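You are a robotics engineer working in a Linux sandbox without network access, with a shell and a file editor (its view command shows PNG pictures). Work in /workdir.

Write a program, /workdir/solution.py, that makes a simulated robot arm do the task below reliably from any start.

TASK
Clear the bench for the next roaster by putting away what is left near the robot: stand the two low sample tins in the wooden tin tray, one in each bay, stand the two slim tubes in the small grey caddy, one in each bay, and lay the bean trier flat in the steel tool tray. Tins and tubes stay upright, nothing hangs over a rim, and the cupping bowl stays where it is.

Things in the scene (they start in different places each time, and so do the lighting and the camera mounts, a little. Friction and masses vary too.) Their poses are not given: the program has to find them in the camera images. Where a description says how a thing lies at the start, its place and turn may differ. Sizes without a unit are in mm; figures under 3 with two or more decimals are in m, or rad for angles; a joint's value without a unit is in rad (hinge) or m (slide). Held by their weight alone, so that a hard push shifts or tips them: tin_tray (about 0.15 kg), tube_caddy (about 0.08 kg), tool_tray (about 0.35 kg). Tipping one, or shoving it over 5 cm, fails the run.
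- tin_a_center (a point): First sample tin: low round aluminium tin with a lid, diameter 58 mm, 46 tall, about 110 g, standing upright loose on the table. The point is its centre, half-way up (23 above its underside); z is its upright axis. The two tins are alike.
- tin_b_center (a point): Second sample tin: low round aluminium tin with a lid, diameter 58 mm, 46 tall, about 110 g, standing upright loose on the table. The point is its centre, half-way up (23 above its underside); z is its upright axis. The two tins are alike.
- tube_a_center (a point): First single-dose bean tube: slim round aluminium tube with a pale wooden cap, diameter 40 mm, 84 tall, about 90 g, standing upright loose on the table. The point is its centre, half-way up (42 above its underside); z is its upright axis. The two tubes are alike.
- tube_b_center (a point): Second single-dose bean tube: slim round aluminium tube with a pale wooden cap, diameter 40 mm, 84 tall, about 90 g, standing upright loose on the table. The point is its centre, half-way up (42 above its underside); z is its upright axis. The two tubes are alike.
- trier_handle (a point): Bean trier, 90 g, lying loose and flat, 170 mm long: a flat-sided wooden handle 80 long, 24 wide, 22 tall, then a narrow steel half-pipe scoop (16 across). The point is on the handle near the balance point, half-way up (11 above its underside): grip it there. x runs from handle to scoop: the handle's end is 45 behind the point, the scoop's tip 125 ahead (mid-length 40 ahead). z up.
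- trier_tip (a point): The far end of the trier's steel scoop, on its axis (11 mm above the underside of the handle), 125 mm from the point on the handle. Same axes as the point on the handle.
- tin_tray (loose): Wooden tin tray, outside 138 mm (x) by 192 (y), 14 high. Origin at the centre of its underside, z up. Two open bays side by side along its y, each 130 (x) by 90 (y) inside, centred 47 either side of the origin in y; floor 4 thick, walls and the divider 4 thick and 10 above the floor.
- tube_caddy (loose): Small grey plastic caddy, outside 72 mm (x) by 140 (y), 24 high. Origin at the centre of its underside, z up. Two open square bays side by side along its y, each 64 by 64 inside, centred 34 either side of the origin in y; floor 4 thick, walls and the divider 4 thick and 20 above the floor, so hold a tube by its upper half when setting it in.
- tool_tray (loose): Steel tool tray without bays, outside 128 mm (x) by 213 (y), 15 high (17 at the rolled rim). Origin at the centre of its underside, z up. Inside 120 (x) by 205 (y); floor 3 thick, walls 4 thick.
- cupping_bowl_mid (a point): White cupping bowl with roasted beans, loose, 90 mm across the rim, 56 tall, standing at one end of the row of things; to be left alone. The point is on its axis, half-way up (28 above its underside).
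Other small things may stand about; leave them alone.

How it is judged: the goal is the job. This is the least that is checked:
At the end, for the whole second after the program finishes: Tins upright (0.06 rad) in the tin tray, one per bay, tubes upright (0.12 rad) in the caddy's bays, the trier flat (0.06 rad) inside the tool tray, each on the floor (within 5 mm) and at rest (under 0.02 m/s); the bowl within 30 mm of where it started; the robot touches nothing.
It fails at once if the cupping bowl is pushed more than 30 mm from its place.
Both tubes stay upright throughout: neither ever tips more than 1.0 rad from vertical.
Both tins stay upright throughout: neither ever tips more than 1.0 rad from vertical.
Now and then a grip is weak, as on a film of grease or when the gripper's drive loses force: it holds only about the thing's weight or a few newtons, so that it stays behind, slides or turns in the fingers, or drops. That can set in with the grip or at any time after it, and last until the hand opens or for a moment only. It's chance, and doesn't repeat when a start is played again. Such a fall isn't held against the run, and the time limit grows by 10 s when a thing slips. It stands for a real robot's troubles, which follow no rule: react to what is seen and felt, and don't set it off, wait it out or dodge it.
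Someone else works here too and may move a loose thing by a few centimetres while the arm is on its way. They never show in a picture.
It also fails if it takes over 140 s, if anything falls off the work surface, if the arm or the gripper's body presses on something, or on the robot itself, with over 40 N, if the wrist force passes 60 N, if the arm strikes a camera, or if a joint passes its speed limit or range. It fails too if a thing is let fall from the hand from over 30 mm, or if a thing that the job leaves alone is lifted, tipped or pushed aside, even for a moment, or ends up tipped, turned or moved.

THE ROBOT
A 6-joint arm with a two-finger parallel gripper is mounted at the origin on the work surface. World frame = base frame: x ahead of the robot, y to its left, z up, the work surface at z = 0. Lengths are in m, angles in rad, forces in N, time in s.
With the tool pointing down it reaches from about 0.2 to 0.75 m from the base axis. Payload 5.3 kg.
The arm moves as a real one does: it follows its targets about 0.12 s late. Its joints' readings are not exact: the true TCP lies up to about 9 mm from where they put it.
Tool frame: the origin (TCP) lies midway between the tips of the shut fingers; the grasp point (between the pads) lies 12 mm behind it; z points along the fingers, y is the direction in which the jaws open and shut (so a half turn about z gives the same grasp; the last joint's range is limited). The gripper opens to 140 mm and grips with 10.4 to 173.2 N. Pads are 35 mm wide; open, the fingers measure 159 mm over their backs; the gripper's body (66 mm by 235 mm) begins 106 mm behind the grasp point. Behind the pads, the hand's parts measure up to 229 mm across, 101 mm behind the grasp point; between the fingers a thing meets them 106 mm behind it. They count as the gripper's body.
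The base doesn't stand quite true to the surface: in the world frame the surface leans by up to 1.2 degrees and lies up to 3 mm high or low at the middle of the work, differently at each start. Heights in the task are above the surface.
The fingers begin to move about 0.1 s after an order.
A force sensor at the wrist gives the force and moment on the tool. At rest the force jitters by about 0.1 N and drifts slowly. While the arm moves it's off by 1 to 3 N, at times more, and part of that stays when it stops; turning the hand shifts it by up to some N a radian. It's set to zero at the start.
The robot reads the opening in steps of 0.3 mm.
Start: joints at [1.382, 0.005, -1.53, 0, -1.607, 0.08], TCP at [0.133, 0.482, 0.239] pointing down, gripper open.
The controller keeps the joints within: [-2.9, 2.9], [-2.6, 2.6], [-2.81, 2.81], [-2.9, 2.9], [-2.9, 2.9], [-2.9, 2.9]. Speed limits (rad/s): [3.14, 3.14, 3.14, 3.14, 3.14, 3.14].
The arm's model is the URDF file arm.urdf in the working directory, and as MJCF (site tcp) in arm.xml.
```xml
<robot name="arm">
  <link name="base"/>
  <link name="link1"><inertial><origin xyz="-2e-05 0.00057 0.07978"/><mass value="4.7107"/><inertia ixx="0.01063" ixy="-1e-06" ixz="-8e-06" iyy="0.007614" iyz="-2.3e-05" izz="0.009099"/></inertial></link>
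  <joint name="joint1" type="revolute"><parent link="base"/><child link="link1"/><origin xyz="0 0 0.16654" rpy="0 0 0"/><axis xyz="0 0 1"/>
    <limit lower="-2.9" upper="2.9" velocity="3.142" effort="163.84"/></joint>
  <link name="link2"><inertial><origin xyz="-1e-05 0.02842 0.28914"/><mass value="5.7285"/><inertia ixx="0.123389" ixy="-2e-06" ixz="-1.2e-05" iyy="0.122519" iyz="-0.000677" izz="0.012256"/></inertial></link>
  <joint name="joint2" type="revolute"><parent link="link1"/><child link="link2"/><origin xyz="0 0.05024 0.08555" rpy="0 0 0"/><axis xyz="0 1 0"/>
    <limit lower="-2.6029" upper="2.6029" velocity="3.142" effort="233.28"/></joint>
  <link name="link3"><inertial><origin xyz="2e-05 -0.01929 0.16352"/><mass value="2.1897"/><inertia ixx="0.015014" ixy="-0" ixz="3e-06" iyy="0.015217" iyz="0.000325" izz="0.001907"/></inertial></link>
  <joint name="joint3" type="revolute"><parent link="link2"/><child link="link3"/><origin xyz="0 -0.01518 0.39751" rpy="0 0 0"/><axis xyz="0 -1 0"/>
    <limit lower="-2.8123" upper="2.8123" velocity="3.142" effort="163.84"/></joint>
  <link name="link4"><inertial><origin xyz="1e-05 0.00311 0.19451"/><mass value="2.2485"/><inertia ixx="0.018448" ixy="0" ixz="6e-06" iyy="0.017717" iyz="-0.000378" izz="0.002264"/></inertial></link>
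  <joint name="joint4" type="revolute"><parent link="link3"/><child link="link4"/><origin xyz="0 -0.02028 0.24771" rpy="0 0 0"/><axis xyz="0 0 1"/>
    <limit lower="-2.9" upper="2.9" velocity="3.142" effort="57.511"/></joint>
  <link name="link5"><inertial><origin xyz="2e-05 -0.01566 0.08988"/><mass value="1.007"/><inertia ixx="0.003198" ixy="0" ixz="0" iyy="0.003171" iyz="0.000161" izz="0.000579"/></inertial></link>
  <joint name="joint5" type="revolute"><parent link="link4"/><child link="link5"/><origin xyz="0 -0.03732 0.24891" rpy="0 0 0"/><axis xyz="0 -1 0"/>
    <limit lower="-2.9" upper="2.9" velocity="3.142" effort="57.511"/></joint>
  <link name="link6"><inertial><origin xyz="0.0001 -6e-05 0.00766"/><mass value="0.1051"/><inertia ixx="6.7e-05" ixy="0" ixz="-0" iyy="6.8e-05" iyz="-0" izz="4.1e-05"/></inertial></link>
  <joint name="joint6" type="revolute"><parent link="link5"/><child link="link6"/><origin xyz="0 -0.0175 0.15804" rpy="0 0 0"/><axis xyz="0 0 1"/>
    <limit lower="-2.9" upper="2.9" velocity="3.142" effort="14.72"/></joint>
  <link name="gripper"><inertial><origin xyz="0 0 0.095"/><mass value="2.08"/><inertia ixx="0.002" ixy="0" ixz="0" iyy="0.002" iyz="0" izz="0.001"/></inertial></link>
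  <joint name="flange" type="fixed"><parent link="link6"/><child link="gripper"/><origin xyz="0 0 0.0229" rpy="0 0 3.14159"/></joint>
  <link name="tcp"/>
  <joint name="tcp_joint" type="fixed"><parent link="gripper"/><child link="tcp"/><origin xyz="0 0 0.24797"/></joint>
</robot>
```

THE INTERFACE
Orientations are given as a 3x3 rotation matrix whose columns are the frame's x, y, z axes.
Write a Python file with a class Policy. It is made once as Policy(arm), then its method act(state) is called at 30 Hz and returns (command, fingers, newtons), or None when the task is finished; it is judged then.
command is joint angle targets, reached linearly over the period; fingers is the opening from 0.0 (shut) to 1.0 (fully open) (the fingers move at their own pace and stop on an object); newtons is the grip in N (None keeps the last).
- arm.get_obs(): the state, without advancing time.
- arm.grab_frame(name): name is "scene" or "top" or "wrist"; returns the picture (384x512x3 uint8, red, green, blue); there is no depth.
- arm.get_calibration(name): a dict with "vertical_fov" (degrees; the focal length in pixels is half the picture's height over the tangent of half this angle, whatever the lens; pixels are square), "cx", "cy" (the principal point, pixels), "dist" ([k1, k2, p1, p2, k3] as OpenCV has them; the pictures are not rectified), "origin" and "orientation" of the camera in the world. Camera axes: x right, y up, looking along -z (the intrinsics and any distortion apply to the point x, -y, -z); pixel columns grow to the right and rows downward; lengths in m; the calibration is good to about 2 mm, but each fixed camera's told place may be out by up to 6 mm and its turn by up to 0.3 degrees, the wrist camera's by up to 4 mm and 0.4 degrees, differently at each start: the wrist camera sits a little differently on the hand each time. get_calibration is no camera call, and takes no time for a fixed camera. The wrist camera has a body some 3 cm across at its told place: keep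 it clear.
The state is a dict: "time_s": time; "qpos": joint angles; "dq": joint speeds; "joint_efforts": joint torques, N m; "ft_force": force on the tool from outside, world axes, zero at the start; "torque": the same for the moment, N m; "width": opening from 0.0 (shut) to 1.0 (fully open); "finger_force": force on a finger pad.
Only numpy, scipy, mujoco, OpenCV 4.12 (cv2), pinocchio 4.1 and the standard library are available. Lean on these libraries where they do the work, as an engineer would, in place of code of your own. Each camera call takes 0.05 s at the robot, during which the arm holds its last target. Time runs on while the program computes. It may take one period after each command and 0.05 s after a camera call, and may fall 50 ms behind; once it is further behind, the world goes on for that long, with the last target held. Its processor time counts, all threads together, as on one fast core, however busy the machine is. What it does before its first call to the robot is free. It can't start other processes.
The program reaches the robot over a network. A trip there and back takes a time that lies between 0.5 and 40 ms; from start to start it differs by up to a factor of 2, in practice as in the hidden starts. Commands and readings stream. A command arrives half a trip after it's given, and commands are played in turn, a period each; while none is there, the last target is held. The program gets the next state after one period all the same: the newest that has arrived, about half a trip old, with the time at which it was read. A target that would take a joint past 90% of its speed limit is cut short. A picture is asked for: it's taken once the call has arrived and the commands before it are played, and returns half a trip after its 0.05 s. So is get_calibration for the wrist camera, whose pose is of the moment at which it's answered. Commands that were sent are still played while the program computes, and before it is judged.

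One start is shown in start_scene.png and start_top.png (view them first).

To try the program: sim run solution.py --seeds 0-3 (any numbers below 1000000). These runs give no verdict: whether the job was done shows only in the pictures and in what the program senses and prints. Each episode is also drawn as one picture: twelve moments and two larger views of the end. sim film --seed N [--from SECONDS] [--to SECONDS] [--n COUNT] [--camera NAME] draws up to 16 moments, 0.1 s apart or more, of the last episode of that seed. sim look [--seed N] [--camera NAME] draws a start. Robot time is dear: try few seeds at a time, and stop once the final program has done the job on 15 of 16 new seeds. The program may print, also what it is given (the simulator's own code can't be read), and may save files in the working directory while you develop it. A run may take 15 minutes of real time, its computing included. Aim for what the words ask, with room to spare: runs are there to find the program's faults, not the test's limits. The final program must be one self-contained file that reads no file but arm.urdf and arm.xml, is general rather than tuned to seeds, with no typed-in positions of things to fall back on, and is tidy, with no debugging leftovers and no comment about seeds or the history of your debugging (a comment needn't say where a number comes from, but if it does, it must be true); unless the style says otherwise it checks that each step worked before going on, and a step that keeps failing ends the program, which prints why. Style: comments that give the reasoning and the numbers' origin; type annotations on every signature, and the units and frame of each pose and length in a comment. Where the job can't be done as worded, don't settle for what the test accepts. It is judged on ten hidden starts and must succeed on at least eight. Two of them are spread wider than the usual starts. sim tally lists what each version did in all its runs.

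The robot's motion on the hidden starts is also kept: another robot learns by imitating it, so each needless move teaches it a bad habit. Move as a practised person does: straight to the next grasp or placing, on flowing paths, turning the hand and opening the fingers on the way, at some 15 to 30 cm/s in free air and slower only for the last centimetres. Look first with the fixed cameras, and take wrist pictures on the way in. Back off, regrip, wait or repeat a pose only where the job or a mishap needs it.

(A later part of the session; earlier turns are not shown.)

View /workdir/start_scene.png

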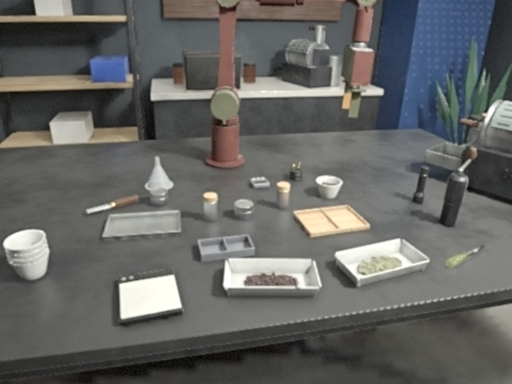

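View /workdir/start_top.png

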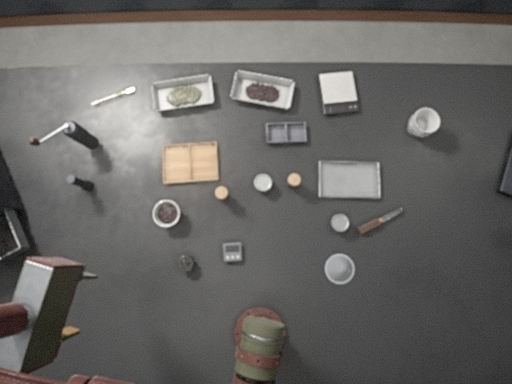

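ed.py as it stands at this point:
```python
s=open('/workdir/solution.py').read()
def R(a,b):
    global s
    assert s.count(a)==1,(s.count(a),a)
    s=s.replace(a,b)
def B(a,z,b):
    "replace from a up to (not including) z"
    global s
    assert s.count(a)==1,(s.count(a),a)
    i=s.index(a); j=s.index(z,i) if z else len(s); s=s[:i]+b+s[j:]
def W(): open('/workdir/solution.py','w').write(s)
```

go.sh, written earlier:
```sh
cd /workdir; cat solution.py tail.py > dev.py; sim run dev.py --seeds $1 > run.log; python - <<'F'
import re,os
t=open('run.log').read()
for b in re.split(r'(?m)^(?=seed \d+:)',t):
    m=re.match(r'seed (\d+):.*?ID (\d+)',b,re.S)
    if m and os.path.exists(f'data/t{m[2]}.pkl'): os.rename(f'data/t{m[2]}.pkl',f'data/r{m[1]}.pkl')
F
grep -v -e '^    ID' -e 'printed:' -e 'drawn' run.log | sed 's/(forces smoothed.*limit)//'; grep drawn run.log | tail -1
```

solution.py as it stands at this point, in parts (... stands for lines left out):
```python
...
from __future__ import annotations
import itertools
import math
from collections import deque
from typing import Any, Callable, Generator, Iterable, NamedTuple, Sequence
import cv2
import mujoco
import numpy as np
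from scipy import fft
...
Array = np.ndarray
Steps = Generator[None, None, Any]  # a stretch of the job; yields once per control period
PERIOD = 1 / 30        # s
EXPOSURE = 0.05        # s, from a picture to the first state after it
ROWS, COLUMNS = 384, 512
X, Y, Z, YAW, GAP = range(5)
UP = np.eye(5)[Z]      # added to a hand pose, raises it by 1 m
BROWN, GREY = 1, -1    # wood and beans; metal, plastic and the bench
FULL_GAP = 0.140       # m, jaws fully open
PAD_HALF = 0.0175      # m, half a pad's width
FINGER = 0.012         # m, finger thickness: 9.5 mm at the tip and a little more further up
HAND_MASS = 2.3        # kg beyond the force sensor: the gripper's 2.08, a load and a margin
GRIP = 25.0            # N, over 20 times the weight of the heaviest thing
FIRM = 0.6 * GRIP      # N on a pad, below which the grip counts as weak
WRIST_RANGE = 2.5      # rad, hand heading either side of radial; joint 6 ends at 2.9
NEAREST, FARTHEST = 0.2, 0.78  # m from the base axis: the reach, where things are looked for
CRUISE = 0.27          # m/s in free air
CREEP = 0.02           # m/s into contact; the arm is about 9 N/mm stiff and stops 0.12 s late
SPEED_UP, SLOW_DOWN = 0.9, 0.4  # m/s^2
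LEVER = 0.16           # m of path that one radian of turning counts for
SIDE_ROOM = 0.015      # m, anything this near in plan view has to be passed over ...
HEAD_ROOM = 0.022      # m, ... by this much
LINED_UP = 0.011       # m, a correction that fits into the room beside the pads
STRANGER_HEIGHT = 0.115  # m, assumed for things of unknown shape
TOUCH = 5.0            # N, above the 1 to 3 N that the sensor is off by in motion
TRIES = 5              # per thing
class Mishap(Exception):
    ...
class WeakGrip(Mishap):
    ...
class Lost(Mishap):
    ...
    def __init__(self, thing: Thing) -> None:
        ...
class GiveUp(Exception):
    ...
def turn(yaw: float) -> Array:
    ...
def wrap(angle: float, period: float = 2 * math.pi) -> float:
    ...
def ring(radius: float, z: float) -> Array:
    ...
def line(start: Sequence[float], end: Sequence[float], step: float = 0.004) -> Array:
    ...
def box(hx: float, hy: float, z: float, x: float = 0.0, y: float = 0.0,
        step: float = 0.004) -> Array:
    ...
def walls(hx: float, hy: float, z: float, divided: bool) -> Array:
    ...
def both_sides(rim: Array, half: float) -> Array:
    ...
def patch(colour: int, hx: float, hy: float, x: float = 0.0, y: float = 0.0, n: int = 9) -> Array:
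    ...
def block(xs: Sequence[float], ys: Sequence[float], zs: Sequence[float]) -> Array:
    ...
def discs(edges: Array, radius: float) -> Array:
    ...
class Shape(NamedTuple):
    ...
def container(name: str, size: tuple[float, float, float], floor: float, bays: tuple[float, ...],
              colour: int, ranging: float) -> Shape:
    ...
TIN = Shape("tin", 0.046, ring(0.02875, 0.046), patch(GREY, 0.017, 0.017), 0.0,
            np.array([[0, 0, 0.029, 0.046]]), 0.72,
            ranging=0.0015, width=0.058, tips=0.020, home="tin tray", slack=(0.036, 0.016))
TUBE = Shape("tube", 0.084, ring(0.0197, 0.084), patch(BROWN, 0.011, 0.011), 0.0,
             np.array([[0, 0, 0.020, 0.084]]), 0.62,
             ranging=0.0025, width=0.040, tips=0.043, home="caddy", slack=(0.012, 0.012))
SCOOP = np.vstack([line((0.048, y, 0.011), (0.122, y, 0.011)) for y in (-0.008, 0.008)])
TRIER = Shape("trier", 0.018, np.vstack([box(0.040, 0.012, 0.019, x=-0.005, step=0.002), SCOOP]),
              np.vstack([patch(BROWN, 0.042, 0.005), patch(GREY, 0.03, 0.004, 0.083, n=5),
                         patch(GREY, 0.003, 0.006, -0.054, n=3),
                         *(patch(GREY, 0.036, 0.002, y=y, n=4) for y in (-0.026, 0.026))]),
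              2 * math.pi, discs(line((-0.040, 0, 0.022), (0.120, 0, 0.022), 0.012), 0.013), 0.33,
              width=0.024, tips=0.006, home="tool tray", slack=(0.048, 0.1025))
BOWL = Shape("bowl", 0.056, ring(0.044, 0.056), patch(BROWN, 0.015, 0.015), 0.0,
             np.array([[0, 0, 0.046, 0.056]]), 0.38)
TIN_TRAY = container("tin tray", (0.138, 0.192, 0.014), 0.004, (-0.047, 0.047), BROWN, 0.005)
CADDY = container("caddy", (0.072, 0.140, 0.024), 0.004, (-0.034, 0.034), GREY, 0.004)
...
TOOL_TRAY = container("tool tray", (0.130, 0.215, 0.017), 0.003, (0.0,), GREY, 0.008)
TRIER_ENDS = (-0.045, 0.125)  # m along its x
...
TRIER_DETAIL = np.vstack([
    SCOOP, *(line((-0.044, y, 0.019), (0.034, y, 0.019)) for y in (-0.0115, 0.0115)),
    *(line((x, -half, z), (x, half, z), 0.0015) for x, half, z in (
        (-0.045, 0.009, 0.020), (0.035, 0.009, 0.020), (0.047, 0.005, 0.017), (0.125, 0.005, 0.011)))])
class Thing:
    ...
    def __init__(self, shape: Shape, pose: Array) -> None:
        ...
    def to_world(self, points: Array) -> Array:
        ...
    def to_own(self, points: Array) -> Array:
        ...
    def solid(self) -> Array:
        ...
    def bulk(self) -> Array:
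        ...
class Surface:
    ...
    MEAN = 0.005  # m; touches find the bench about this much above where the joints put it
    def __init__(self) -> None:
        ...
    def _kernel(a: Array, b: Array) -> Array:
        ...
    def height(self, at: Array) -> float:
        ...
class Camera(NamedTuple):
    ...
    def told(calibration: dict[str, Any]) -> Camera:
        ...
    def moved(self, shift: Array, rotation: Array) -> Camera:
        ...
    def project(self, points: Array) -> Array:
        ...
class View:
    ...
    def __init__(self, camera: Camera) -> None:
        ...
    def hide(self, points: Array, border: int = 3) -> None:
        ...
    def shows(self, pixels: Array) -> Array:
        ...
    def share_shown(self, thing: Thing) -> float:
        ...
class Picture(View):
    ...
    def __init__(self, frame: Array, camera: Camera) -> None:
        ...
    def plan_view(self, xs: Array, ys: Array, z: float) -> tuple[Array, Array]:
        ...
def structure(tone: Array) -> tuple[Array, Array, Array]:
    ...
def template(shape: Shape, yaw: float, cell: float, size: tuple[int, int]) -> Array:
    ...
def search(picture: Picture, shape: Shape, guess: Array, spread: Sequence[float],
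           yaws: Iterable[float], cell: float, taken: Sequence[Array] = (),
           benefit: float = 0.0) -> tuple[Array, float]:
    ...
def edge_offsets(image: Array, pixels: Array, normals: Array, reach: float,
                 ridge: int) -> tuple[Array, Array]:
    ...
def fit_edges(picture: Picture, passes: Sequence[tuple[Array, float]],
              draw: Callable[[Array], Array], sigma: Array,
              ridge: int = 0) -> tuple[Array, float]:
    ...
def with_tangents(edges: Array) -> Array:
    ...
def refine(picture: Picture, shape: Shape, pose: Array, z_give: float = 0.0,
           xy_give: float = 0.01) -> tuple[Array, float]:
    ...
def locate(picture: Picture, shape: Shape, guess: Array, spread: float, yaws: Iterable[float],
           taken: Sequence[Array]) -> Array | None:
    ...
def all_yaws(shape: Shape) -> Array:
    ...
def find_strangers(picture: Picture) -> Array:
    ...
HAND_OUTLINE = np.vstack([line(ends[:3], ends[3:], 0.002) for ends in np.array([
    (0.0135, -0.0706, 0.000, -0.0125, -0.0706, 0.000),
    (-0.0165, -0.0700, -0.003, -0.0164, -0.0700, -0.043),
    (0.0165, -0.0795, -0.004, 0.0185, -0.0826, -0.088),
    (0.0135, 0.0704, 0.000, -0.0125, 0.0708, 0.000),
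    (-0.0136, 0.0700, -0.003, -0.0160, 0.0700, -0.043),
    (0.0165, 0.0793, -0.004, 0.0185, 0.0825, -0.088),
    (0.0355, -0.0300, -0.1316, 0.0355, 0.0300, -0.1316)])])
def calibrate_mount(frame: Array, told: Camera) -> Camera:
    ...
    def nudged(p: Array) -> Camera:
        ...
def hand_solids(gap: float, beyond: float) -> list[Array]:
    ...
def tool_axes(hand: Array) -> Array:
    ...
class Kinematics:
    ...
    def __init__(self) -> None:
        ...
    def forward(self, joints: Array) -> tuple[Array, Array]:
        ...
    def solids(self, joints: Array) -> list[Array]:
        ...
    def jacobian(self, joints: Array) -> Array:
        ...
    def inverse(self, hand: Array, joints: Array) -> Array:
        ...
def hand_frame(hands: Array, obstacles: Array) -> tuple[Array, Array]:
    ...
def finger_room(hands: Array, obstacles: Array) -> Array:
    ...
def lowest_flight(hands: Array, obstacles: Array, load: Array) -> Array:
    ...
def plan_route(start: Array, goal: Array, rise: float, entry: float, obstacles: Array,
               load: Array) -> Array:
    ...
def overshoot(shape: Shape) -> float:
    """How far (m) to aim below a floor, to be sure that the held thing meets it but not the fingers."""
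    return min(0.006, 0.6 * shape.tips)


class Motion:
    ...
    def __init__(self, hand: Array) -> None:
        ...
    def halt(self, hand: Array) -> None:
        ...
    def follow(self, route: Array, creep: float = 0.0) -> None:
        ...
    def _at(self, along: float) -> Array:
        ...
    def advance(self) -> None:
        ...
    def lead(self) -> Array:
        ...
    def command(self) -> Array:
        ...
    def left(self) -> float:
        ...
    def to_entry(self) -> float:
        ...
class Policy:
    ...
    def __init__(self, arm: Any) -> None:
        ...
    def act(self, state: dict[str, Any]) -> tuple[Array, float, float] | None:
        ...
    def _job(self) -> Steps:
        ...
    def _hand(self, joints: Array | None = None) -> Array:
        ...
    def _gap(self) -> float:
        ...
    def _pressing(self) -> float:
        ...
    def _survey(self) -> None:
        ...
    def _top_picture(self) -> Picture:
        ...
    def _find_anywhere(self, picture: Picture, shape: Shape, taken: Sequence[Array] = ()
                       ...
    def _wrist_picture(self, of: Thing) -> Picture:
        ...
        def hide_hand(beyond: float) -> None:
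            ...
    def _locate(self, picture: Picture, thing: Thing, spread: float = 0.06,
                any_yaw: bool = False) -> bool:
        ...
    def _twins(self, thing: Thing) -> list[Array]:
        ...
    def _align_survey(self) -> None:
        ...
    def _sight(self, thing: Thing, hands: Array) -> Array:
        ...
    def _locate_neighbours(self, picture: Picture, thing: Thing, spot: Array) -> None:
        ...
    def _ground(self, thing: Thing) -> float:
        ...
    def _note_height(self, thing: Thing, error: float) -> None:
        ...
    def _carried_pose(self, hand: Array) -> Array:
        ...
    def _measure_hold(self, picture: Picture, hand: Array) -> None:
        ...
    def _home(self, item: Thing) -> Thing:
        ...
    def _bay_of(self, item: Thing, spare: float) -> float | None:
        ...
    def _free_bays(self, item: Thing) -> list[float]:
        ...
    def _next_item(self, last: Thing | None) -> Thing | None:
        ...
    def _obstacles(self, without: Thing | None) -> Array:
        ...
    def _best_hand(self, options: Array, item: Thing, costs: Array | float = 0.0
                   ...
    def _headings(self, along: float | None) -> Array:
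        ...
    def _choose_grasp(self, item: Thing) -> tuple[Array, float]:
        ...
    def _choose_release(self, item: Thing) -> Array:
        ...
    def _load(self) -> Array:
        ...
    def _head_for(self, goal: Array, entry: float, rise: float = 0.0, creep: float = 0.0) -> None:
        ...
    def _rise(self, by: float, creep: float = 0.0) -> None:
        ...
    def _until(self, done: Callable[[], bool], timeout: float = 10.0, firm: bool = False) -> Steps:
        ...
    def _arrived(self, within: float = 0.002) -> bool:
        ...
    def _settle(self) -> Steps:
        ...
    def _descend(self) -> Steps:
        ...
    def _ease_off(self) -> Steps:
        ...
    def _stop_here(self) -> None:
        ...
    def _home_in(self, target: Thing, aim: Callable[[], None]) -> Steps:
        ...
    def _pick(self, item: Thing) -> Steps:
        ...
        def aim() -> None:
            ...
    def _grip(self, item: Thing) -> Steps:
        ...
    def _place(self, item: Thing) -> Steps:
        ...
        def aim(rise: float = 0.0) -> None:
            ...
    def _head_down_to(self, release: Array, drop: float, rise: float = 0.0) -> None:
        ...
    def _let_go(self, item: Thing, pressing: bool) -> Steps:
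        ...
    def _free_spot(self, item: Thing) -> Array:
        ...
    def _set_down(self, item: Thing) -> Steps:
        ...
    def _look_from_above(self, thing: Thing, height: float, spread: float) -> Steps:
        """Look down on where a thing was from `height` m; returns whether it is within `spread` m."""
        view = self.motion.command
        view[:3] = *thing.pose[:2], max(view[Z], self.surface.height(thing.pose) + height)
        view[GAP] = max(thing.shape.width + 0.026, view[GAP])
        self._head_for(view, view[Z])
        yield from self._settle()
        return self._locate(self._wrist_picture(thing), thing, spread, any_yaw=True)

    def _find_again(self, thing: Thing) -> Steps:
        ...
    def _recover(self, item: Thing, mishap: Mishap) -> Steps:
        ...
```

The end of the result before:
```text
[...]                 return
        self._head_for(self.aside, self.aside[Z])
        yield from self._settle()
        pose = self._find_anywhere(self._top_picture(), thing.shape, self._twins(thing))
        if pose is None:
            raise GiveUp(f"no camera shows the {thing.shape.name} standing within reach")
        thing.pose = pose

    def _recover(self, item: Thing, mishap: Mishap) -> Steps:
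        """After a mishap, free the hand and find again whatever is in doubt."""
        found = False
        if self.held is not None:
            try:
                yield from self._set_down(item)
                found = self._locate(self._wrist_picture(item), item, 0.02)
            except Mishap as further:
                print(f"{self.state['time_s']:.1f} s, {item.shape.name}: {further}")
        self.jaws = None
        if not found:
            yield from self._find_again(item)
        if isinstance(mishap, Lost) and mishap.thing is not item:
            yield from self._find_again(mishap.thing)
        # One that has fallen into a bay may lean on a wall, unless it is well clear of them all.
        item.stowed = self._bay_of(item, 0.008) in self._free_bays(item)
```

```bash
cd /workdir && cat > e.py <<'E'
from ed import *
R('''        view[GAP] = max(thing.shape.width + 0.026, view[GAP])
''','''        view[GAP] = max(thing.shape.width + 0.026, view[GAP])
        view[Z] = max(view[Z], lowest_flight(view[None], self._obstacles(None), self._load())[0])
''')
W()
E
python e.py; sed -n '200p;375p;406p;413p;688p;992p' solution.py
cp tail0.py te; cat >> te <<'E'
_Q=Policy
class Policy(_Q):
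    def _choose_release(s,item):
        r=super()._choose_release(item)
        if item.shape is TUBE and item.failures==0 and sum(t.stowed for t in s.things if t.shape is TUBE)==1:
            r[:2]+=turn(s._home(item).pose[3])[:2,0]*0.025
        return r
E
cp te tail.py; bash go.sh 105,106; cp tail0.py tail.py
```

```text
        (-0.045, 0.009, 0.020), (0.035, 0.009, 0.020), (0.047, 0.005, 0.017), (0.125, 0.005, 0.011)))])
    ridge = np.clip((tone[..., 0] - cv2.GaussianBlur(tone[..., 0], (0, 0), 0.004 / cell)) / 0.2, -1, 1)
    profile = np.atleast_3d(cv2.remap(image, rays, None, cv2.INTER_LINEAR, None, cv2.BORDER_REPLICATE))
    before, here, after, steps = slope[:, :-2], slope[:, 1:-1], slope[:, 2:], steps[skip + 1:-skip - 1]
    """How far (m) to aim below a floor, to be sure that the held thing meets it but not the fingers."""
        used = [self._bay_of(t, -0.01) for t in self.things if t.shape is item.shape and t is not item]
seed 105: ran (25.75 s, 0.69 s of it while the program computed)
  peaks : {'wrist_N': 36.39, 'joint_speed': 0.29}; upsets: ['tin_a was moved 29 mm at 2.4 s']
    17.4 s, tube: the caddy is not where it was
    20.8 s, tube: the tube is not where it was
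    Stopped at 24.3 s: no camera shows the tube standing within reach
    tube [ 21. -43.   3.] -0.02; tube [ 3. 35.  3.] 0.34; tin [-180.  117.    0.] -0.00; tin [-1. 47.  1.] 0.35; trier [-106. -643.    0.] 2.38; dz -0.6 -0.5 18.6 22.3
seed 106: ran (31.06 s, 0.73 s of it while the program computed)
  peaks : {'wrist_N': 21.87, 'joint_speed': 0.51}
    3.9 s, tin: the grip has lost its force
       note 4.3 tin touch=False dz=1.0
    21.4 s, tube: the caddy is not where it was
    25.4 s, tube: the tube is not where it was
    Stopped at 29.7 s: no camera shows the tube standing within reach
    tube [ -0. -34.   3.] -3.02; tube [28. 34.  4.] -3.12; tin [  4. -46.   0.] 0.06; tin [ 0. 48.  2.] 0.01; trier [149. 570.   0.] 2.66; dz 1.1 0.7 -1.1 20.3 25.0
2 run
seed 106 drawn, picture: /workdir/pics/film_89_106.png
```

```bash
cd /workdir && cat > e.py <<'E'
from ed import *
R('''            # Well short of the floor, beyond what its height can be out by, it is on a wall.
            if self._hand()[Z] - floor > max(0.009, 0.75 * (home.shape.top - home.shape.floor)):
                raise Lost(home)
''','''            # Well short of the floor, beyond what its height can be out by, it is on a wall.
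            landed = self._hand()[Z]
            if landed - floor > max(0.009, 0.75 * (home.shape.top - home.shape.floor)):
                self._rise(0.03)
                yield from self._until(lambda: self._hand()[Z] > landed + 0.004, 1.0)
                raise Lost(home)
''')
R('''        (-0.045, 0.009, 0.020), (0.035, 0.009, 0.020), (0.047, 0.005, 0.017), (0.125, 0.005, 0.011)))])''',
'''        (-0.045, 0.009, 0.020), (0.035, 0.009, 0.020),
        (0.047, 0.005, 0.017), (0.125, 0.005, 0.011)))])''')
R('''    ridge = np.clip((tone[..., 0] - cv2.GaussianBlur(tone[..., 0], (0, 0), 0.004 / cell)) / 0.2, -1, 1)
''','''    around = cv2.GaussianBlur(tone[..., 0], (0, 0), 0.004 / cell)
    ridge = np.clip((tone[..., 0] - around) / 0.2, -1, 1)
''')
R('''    profile = np.atleast_3d(cv2.remap(image, rays, None, cv2.INTER_LINEAR, None, cv2.BORDER_REPLICATE))
''','''    profile = np.atleast_3d(cv2.remap(image, rays, None, cv2.INTER_LINEAR,
                                      borderMode=cv2.BORDER_REPLICATE))
''')
R('''    before, here, after, steps = slope[:, :-2], slope[:, 1:-1], slope[:, 2:], steps[skip + 1:-skip - 1]
''','''    before, here, after = slope[:, :-2], slope[:, 1:-1], slope[:, 2:]
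    steps = steps[skip + 1:-skip - 1]
''')
R('''"""How far (m) to aim below a floor, to be sure that the held thing meets it but not the fingers."""''','''"""How far (m) to aim below a floor, so that the held thing meets it but not the fingers."""''')
R('''        used = [self._bay_of(t, -0.01) for t in self.things if t.shape is item.shape and t is not item]
''','''        used = [self._bay_of(t, -0.01) for t in self.things
                if t.shape is item.shape and t is not item]
''')
R('''    def _job(self) -> Steps:
''','''    def _job(self) -> Steps:
        """Put everything away, one thing after another, and lift the hand clear."""
''')
W()
E
python e.py; cp te tail.py; bash go.sh 105,106; cp tail0.py tail.py
```

```text
seed 105: ran (39.89 s, 0.33 s of it while the program computed)
  peaks : {'wrist_N': 36.52, 'joint_speed': 0.42}; upsets: ['tin_a was moved 29 mm at 2.1 s']
    17.4 s, tube: the caddy is not where it was
       note 30.6 tin touch=False dz=1.9
    All put away after 38.6 s.
    tube [ -0. -33.   4.] -0.06; tube [ 2. 35.  3.] 0.30; tin [ -1. -52.  -0.] 0.98; tin [ 1. 48.  3.] -0.00; trier [ -2. -41.   5.] 1.57; dz -0.7 -0.4 18.6 -0.9 -0.2 0.4
seed 106: ran (32.27 s, 0.26 s of it while the program computed)
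  peaks : {'wrist_N': 14.15, 'joint_speed': 0.27}
    3.5 s, tin: the grip has lost its force
       note 4.0 tin touch=False dz=1.0
    19.7 s, tube: the grip has lost its force
       note 20.5 tube touch=False dz=1.8
    All put away after 31.0 s.
    tube [ -1. -34.   3.] -3.04; tube [-0. 35.  2.] -3.10; tin [  3. -46.  -0.] 0.06; tin [ 0. 48.  2.] 0.01; trier [ 2. 43.  3.] -1.56; dz 1.2 -3.6 -0.7 1.0 5.3
2 run
seed 106 drawn, picture: /workdir/pics/film_91_106.png
```

```bash
cd /workdir && sed -i 's/return min(0.006, 0.6 \* shape.tips)/return min(0.008, 0.6 * shape.tips)/' solution.py && grep -n 'print(\|seed\|open(' solution.py; sim run solution.py --seeds 200-207 | tee f1.log | sed 's/(forces smoothed.*limit)//'
```

```text
787:            print(f"Stopped at {state['time_s']:.1f} s: {reason}")
804:                print(f"{self.state['time_s']:.1f} s, {item.shape.name}: {mishap}")
811:        print(f"All put away after {self.state['time_s']:.1f} s.")
1324:                print(f"{self.state['time_s']:.1f} s, {item.shape.name}: {further}")
seed 200: ran (31.58 s, 0.42 s of it while the program computed)
  peaks : {'wrist_N': 17.33, 'joint_speed': 0.31}
  printed:
    All put away after 30.3 s.
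seed 201: ran (31.27 s, 0.51 s of it while the program computed)
  peaks : {'wrist_N': 14.3, 'joint_speed': 0.26}
  printed:
    All put away after 30.0 s.
seed 202: ran (34.66 s, 0.5 s of it while the program computed)
  peaks : {'wrist_N': 14.94, 'joint_speed': 0.43}
  printed:
    All put away after 33.4 s.
seed 203: ran (41.49 s, 0.57 s of it while the program computed)
  peaks : {'wrist_N': 21.16, 'joint_speed': 0.5}; upsets: ['tin_a was moved 23 mm at 7.2 s']
  printed:
    4.9 s, tube: the grip has lost its force
    25.2 s, tin: the grip has lost its force
    34.4 s, trier: the grip has lost its force
    All put away after 40.2 s.
seed 204: ran (30.23 s, 0.57 s of it while the program computed)
  peaks : {'wrist_N': 15.04, 'joint_speed': 0.45}
  printed:
    All put away after 28.9 s.
seed 205: ran (31.63 s, 0.58 s of it while the program computed)
  peaks : {'wrist_N': 14.13, 'joint_speed': 0.43}; upsets: ['tin_a was moved 21 mm at 4.6 s']
  printed:
    All put away after 30.3 s.
seed 206: ran (31.22 s, 0.64 s of it while the program computed)
  peaks : {'wrist_N': 17.02, 'joint_speed': 0.4}; upsets: ['tin_a was moved 22 mm at 2.6 s']
  printed:
    All put away after 29.9 s.
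seed 207: ran (30.89 s, 0.6 s of it while the program computed)
  peaks : {'wrist_N': 16.12, 'joint_speed': 0.33}; upsets: ['tin_a was moved 16 mm at 2.1 s']
  printed:
    All put away after 29.6 s.
seed 200 drawn, picture: /workdir/pics/film_99_200.png
seed 201 drawn, picture: /workdir/pics/film_99_201.png
seed 202 drawn, picture: /workdir/pics/film_99_202.png
seed 203 drawn, picture: /workdir/pics/film_99_203.png
seed 204 drawn, picture: /workdir/pics/film_99_204.png
seed 205 drawn, picture: /workdir/pics/film_99_205.png
seed 206 drawn, picture: /workdir/pics/film_99_206.png
seed 207 drawn, picture: /workdir/pics/film_99_207.png
8 run
```

```bash
cd /workdir && sim run solution.py --seeds 208-215 | tee f2.log | sed 's/(forces smoothed.*limit)//'
```

View /workdir/pics/film_99_203.png

```text
seed 208: ran (30.12 s, 0.84 s of it while the program computed)
  peaks : {'wrist_N': 15.46, 'joint_speed': 0.33}
  printed:
    All put away after 28.8 s.
seed 209: ran (30.91 s, 0.8 s of it while the program computed)
  peaks : {'wrist_N': 15.2, 'joint_speed': 0.39}
  printed:
    All put away after 29.6 s.
seed 210: ran (31.53 s, 0.76 s of it while the program computed)
  peaks : {'wrist_N': 14.71, 'joint_speed': 0.4}; upsets: ['tin_a was moved 23 mm at 2.8 s']
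  printed:
    All put away after 30.2 s.
seed 211: ran (31.47 s, 0.74 s of it while the program computed)
  peaks : {'wrist_N': 14.16, 'joint_speed': 0.51}; upsets: ['tin_a was moved 22 mm at 2.7 s']
  printed:
    All put away after 30.2 s.
seed 212: ran (33.11 s, 0.73 s of it while the program computed)
  peaks : {'wrist_N': 14.58, 'joint_speed': 0.32}
  printed:
    All put away after 31.8 s.
seed 213: ran (32.62 s, 0.49 s of it while the program computed)
  peaks : {'wrist_N': 16.66, 'joint_speed': 0.37}
  printed:
    4.1 s, tube: the grip has lost its force
    All put away after 31.3 s.
seed 214: ran (29.12 s, 0.56 s of it while the program computed)
  peaks : {'wrist_N': 15.51, 'joint_speed': 0.39}; upsets: ['tin_a was moved 24 mm at 2.5 s']
  printed:
    All put away after 27.8 s.
seed 215: ran (32.94 s, 0.67 s of it while the program computed)
  peaks : {'wrist_N': 13.86, 'joint_speed': 0.38}; upsets: ['tin_a was moved 25 mm at 8.8 s']
  printed:
    All put away after 31.6 s.
seed 208 drawn, picture: /workdir/pics/film_107_208.png
seed 209 drawn, picture: /workdir/pics/film_107_209.png
seed 210 drawn, picture: /workdir/pics/film_107_210.png
seed 211 drawn, picture: /workdir/pics/film_107_211.png
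seed 212 drawn, picture: /workdir/pics/film_107_212.png
seed 213 drawn, picture: /workdir/pics/film_107_213.png
seed 214 drawn, picture: /workdir/pics/film_107_214.png
seed 215 drawn, picture: /workdir/pics/film_107_215.png
8 run
```

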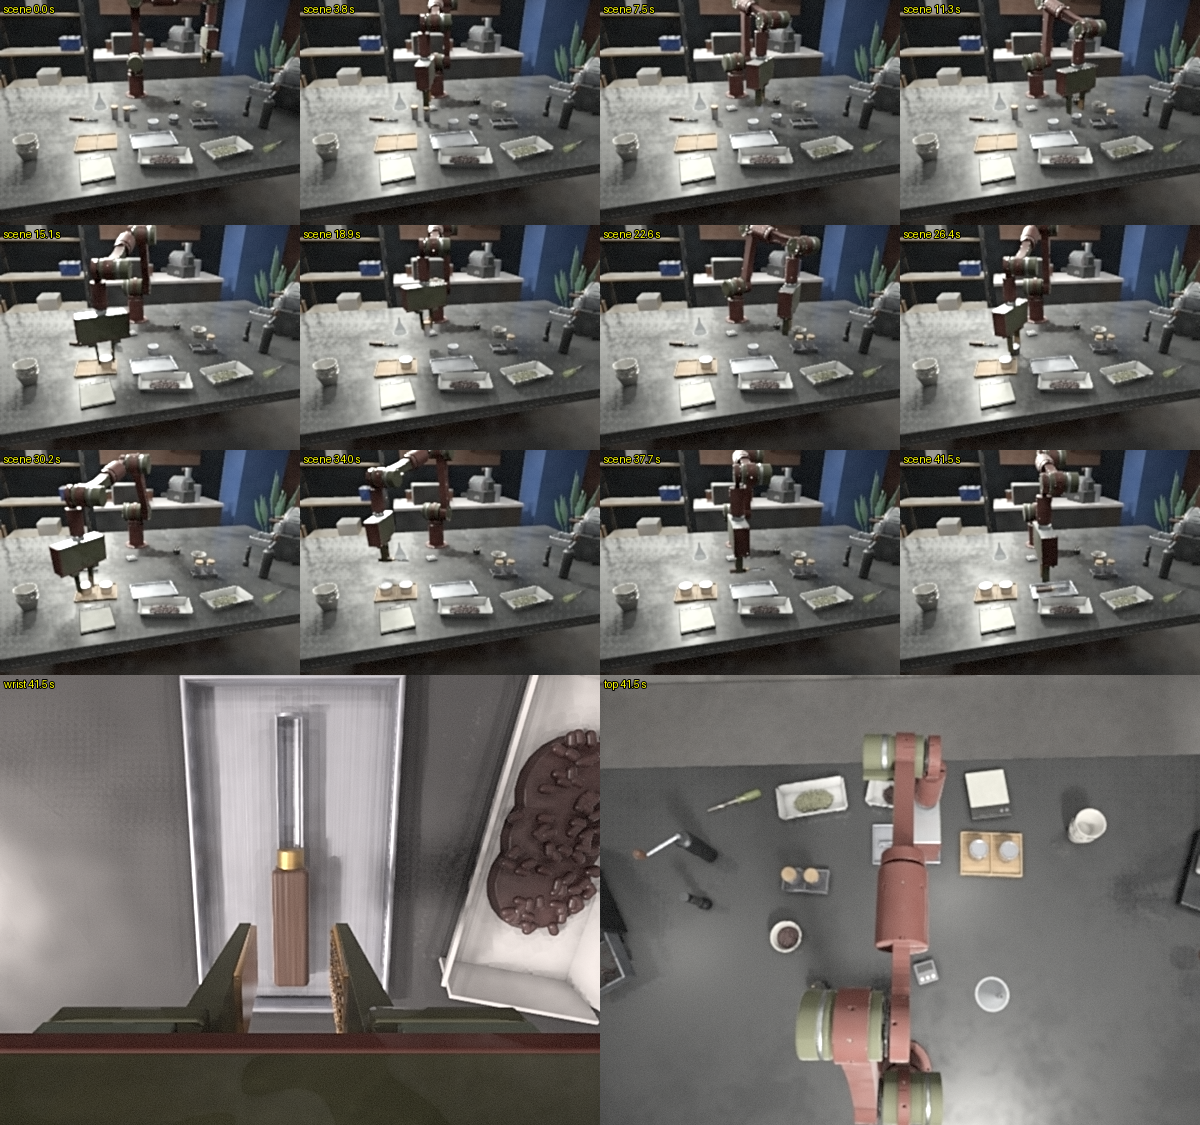

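```bash
cd /workdir && python - <<'E'
import cv2,numpy as np,glob
for k,(a,n) in enumerate(((200,99),(208,107))):
    ims=[]
    for s in range(a,a+8):
        im=cv2.imread(f'pics/film_{n}_{s}.png'); o=np.hstack([im[675:1040,120:480],im[700:1065,620:1200],cv2.resize(im[520:650,900:1200],(842,365),interpolation=cv2.INTER_CUBIC)[:,60:700]])
        cv2.putText(o,str(s),(5,355),0,1,(0,255,255),2); ims.append(o)
    cv2.imwrite(f'pics/{"ab"[k]}.png',cv2.resize(np.hstack([np.vstack(ims[:4]),np.vstack(ims[4:])]),None,fx=.66,fy=.66,interpolation=cv2.INTER_AREA))
E
sim tally | tail -30
```

View /workdir/pics/a.png

View /workdir/pics/b.png

```text
versions 1-3: 30 runs
version 4, dev.py: 4 runs, on seeds 0-3; peak wrist force 14 N, highest fall 0 mm, largest shift of a thing to be left alone 0 mm
version 5, dev.py: 12 runs, on seeds 0-11; peak wrist force 22 N, highest fall 19 mm, largest shift of a thing to be left alone 0 mm
version 6, dev.py: 16 runs, on seeds 8,11-25; peak wrist force 61 N, highest fall 0 mm, largest shift of a thing to be left alone 0 mm
version 7, probe3.py: 2 runs, on seeds 1,12; peak wrist force 63 N, highest fall 0 mm, largest shift of a thing to be left alone 0 mm
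version 8, probe3.py: 1 runs, on seeds 12; peak wrist force 17 N, highest fall 0 mm, largest shift of a thing to be left alone 0 mm
version 9, dev.py: 12 runs, on seeds 26-37; peak wrist force 40 N, highest fall 5 mm, largest shift of a thing to be left alone 0 mm
version 10, dev.py: 2 runs, on seeds 100-101; peak wrist force 26 N, highest fall 0 mm, largest shift of a thing to be left alone 0 mm
version 11, dev.py: 3 runs, on seeds 102-104; peak wrist force 24 N, highest fall 82 mm, largest shift of a thing to be left alone 0 mm
version 12, dev.py: 5 runs, on seeds 27-30,32; peak wrist force 30 N, highest fall 0 mm, largest shift of a thing to be left alone 0 mm
version 13, dev.py: 2 runs, on seeds 105-106; peak wrist force 36 N, highest fall 9 mm, largest shift of a thing to be left alone 0 mm
version 14, dev.py: 2 runs, on seeds 105-106; peak wrist force 36 N, highest fall 1 mm, largest shift of a thing to be left alone 0 mm
version 15, solution.py as it stands: 16 runs, on seeds 200-215; peak wrist force 21 N, highest fall 3 mm, largest shift of a thing to be left alone 0 mm
```

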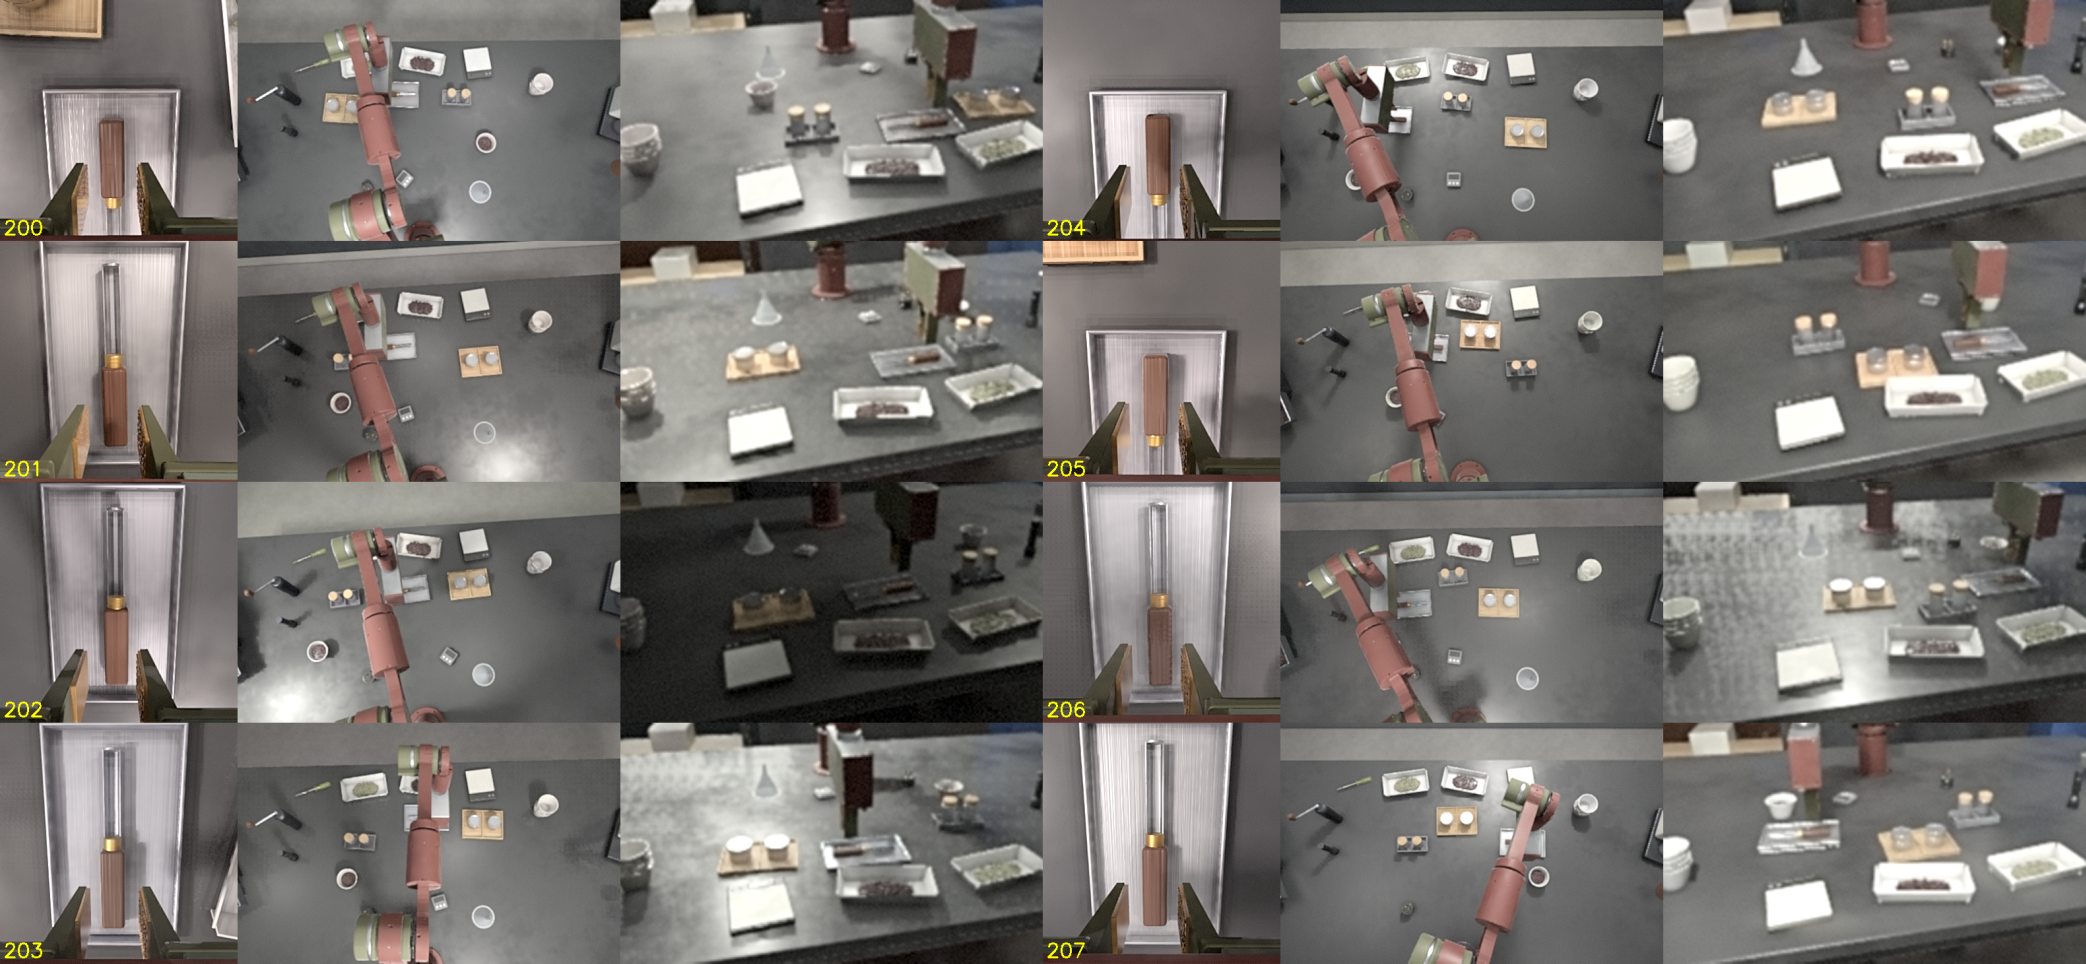

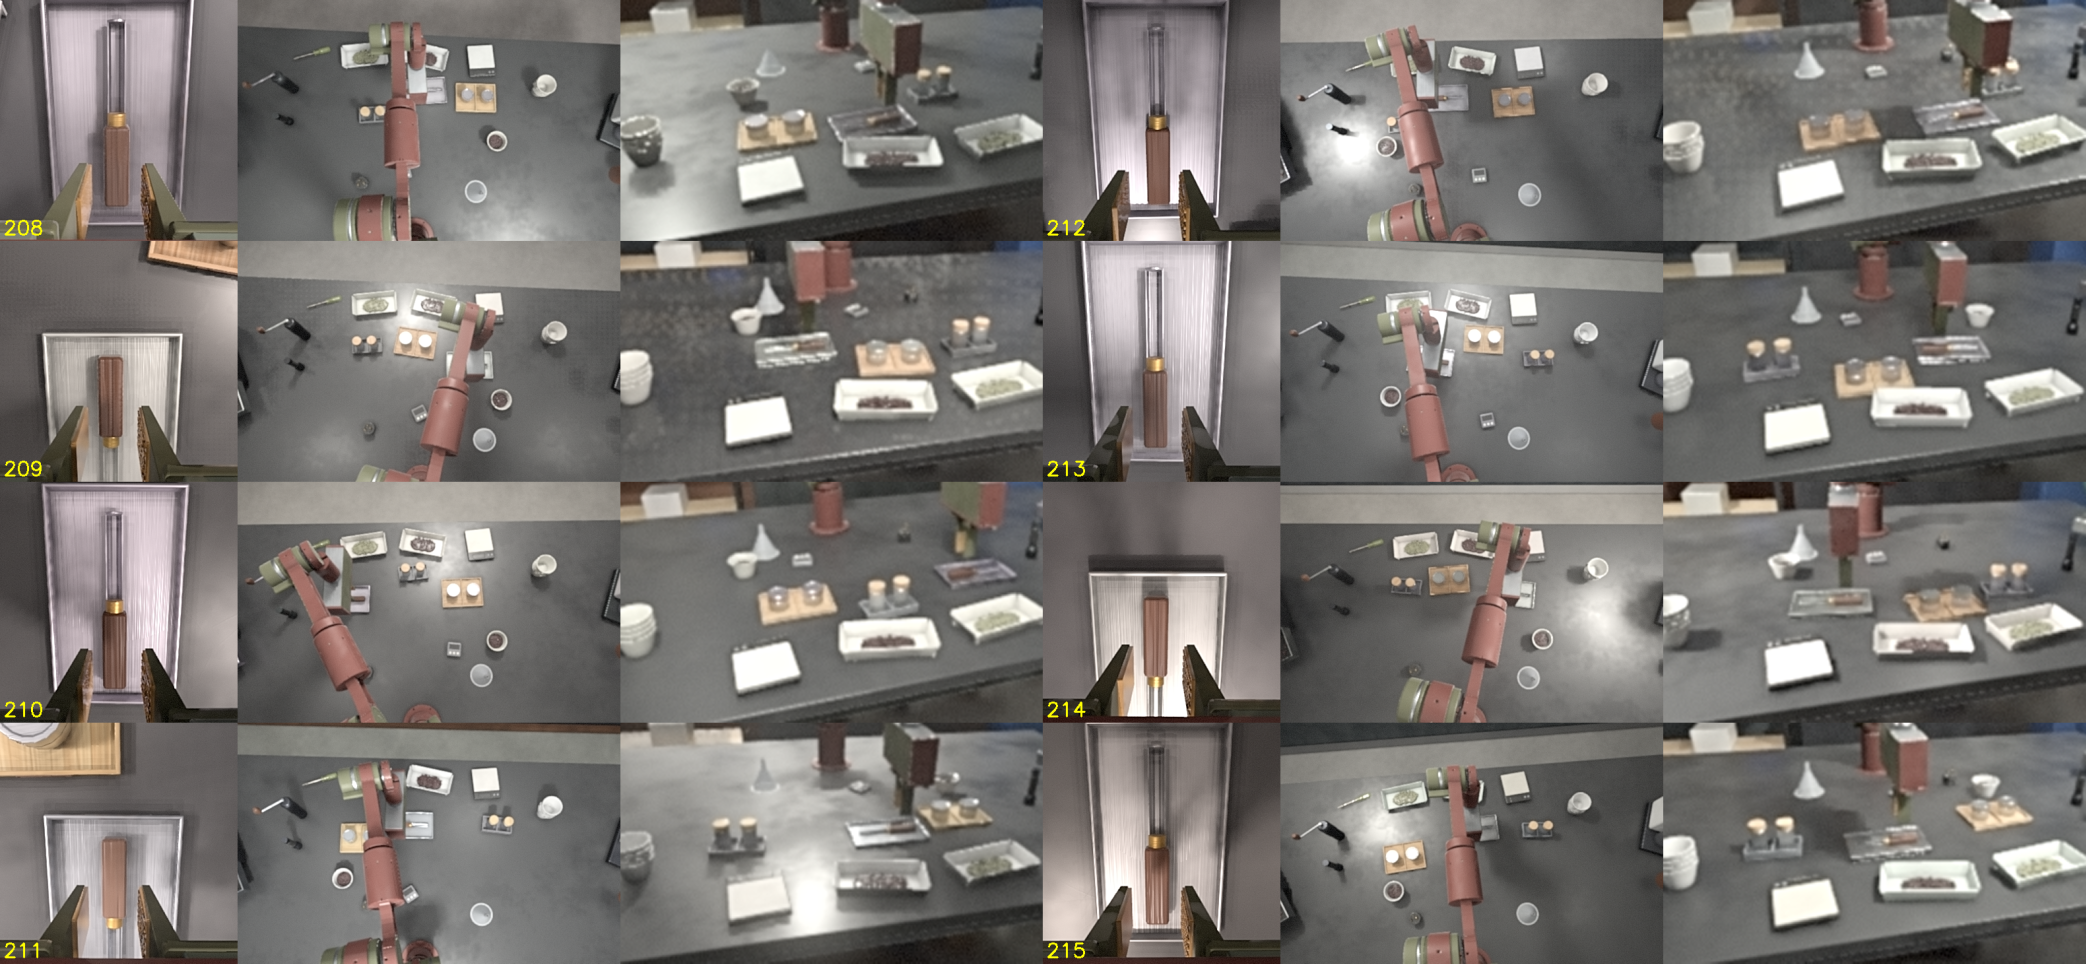

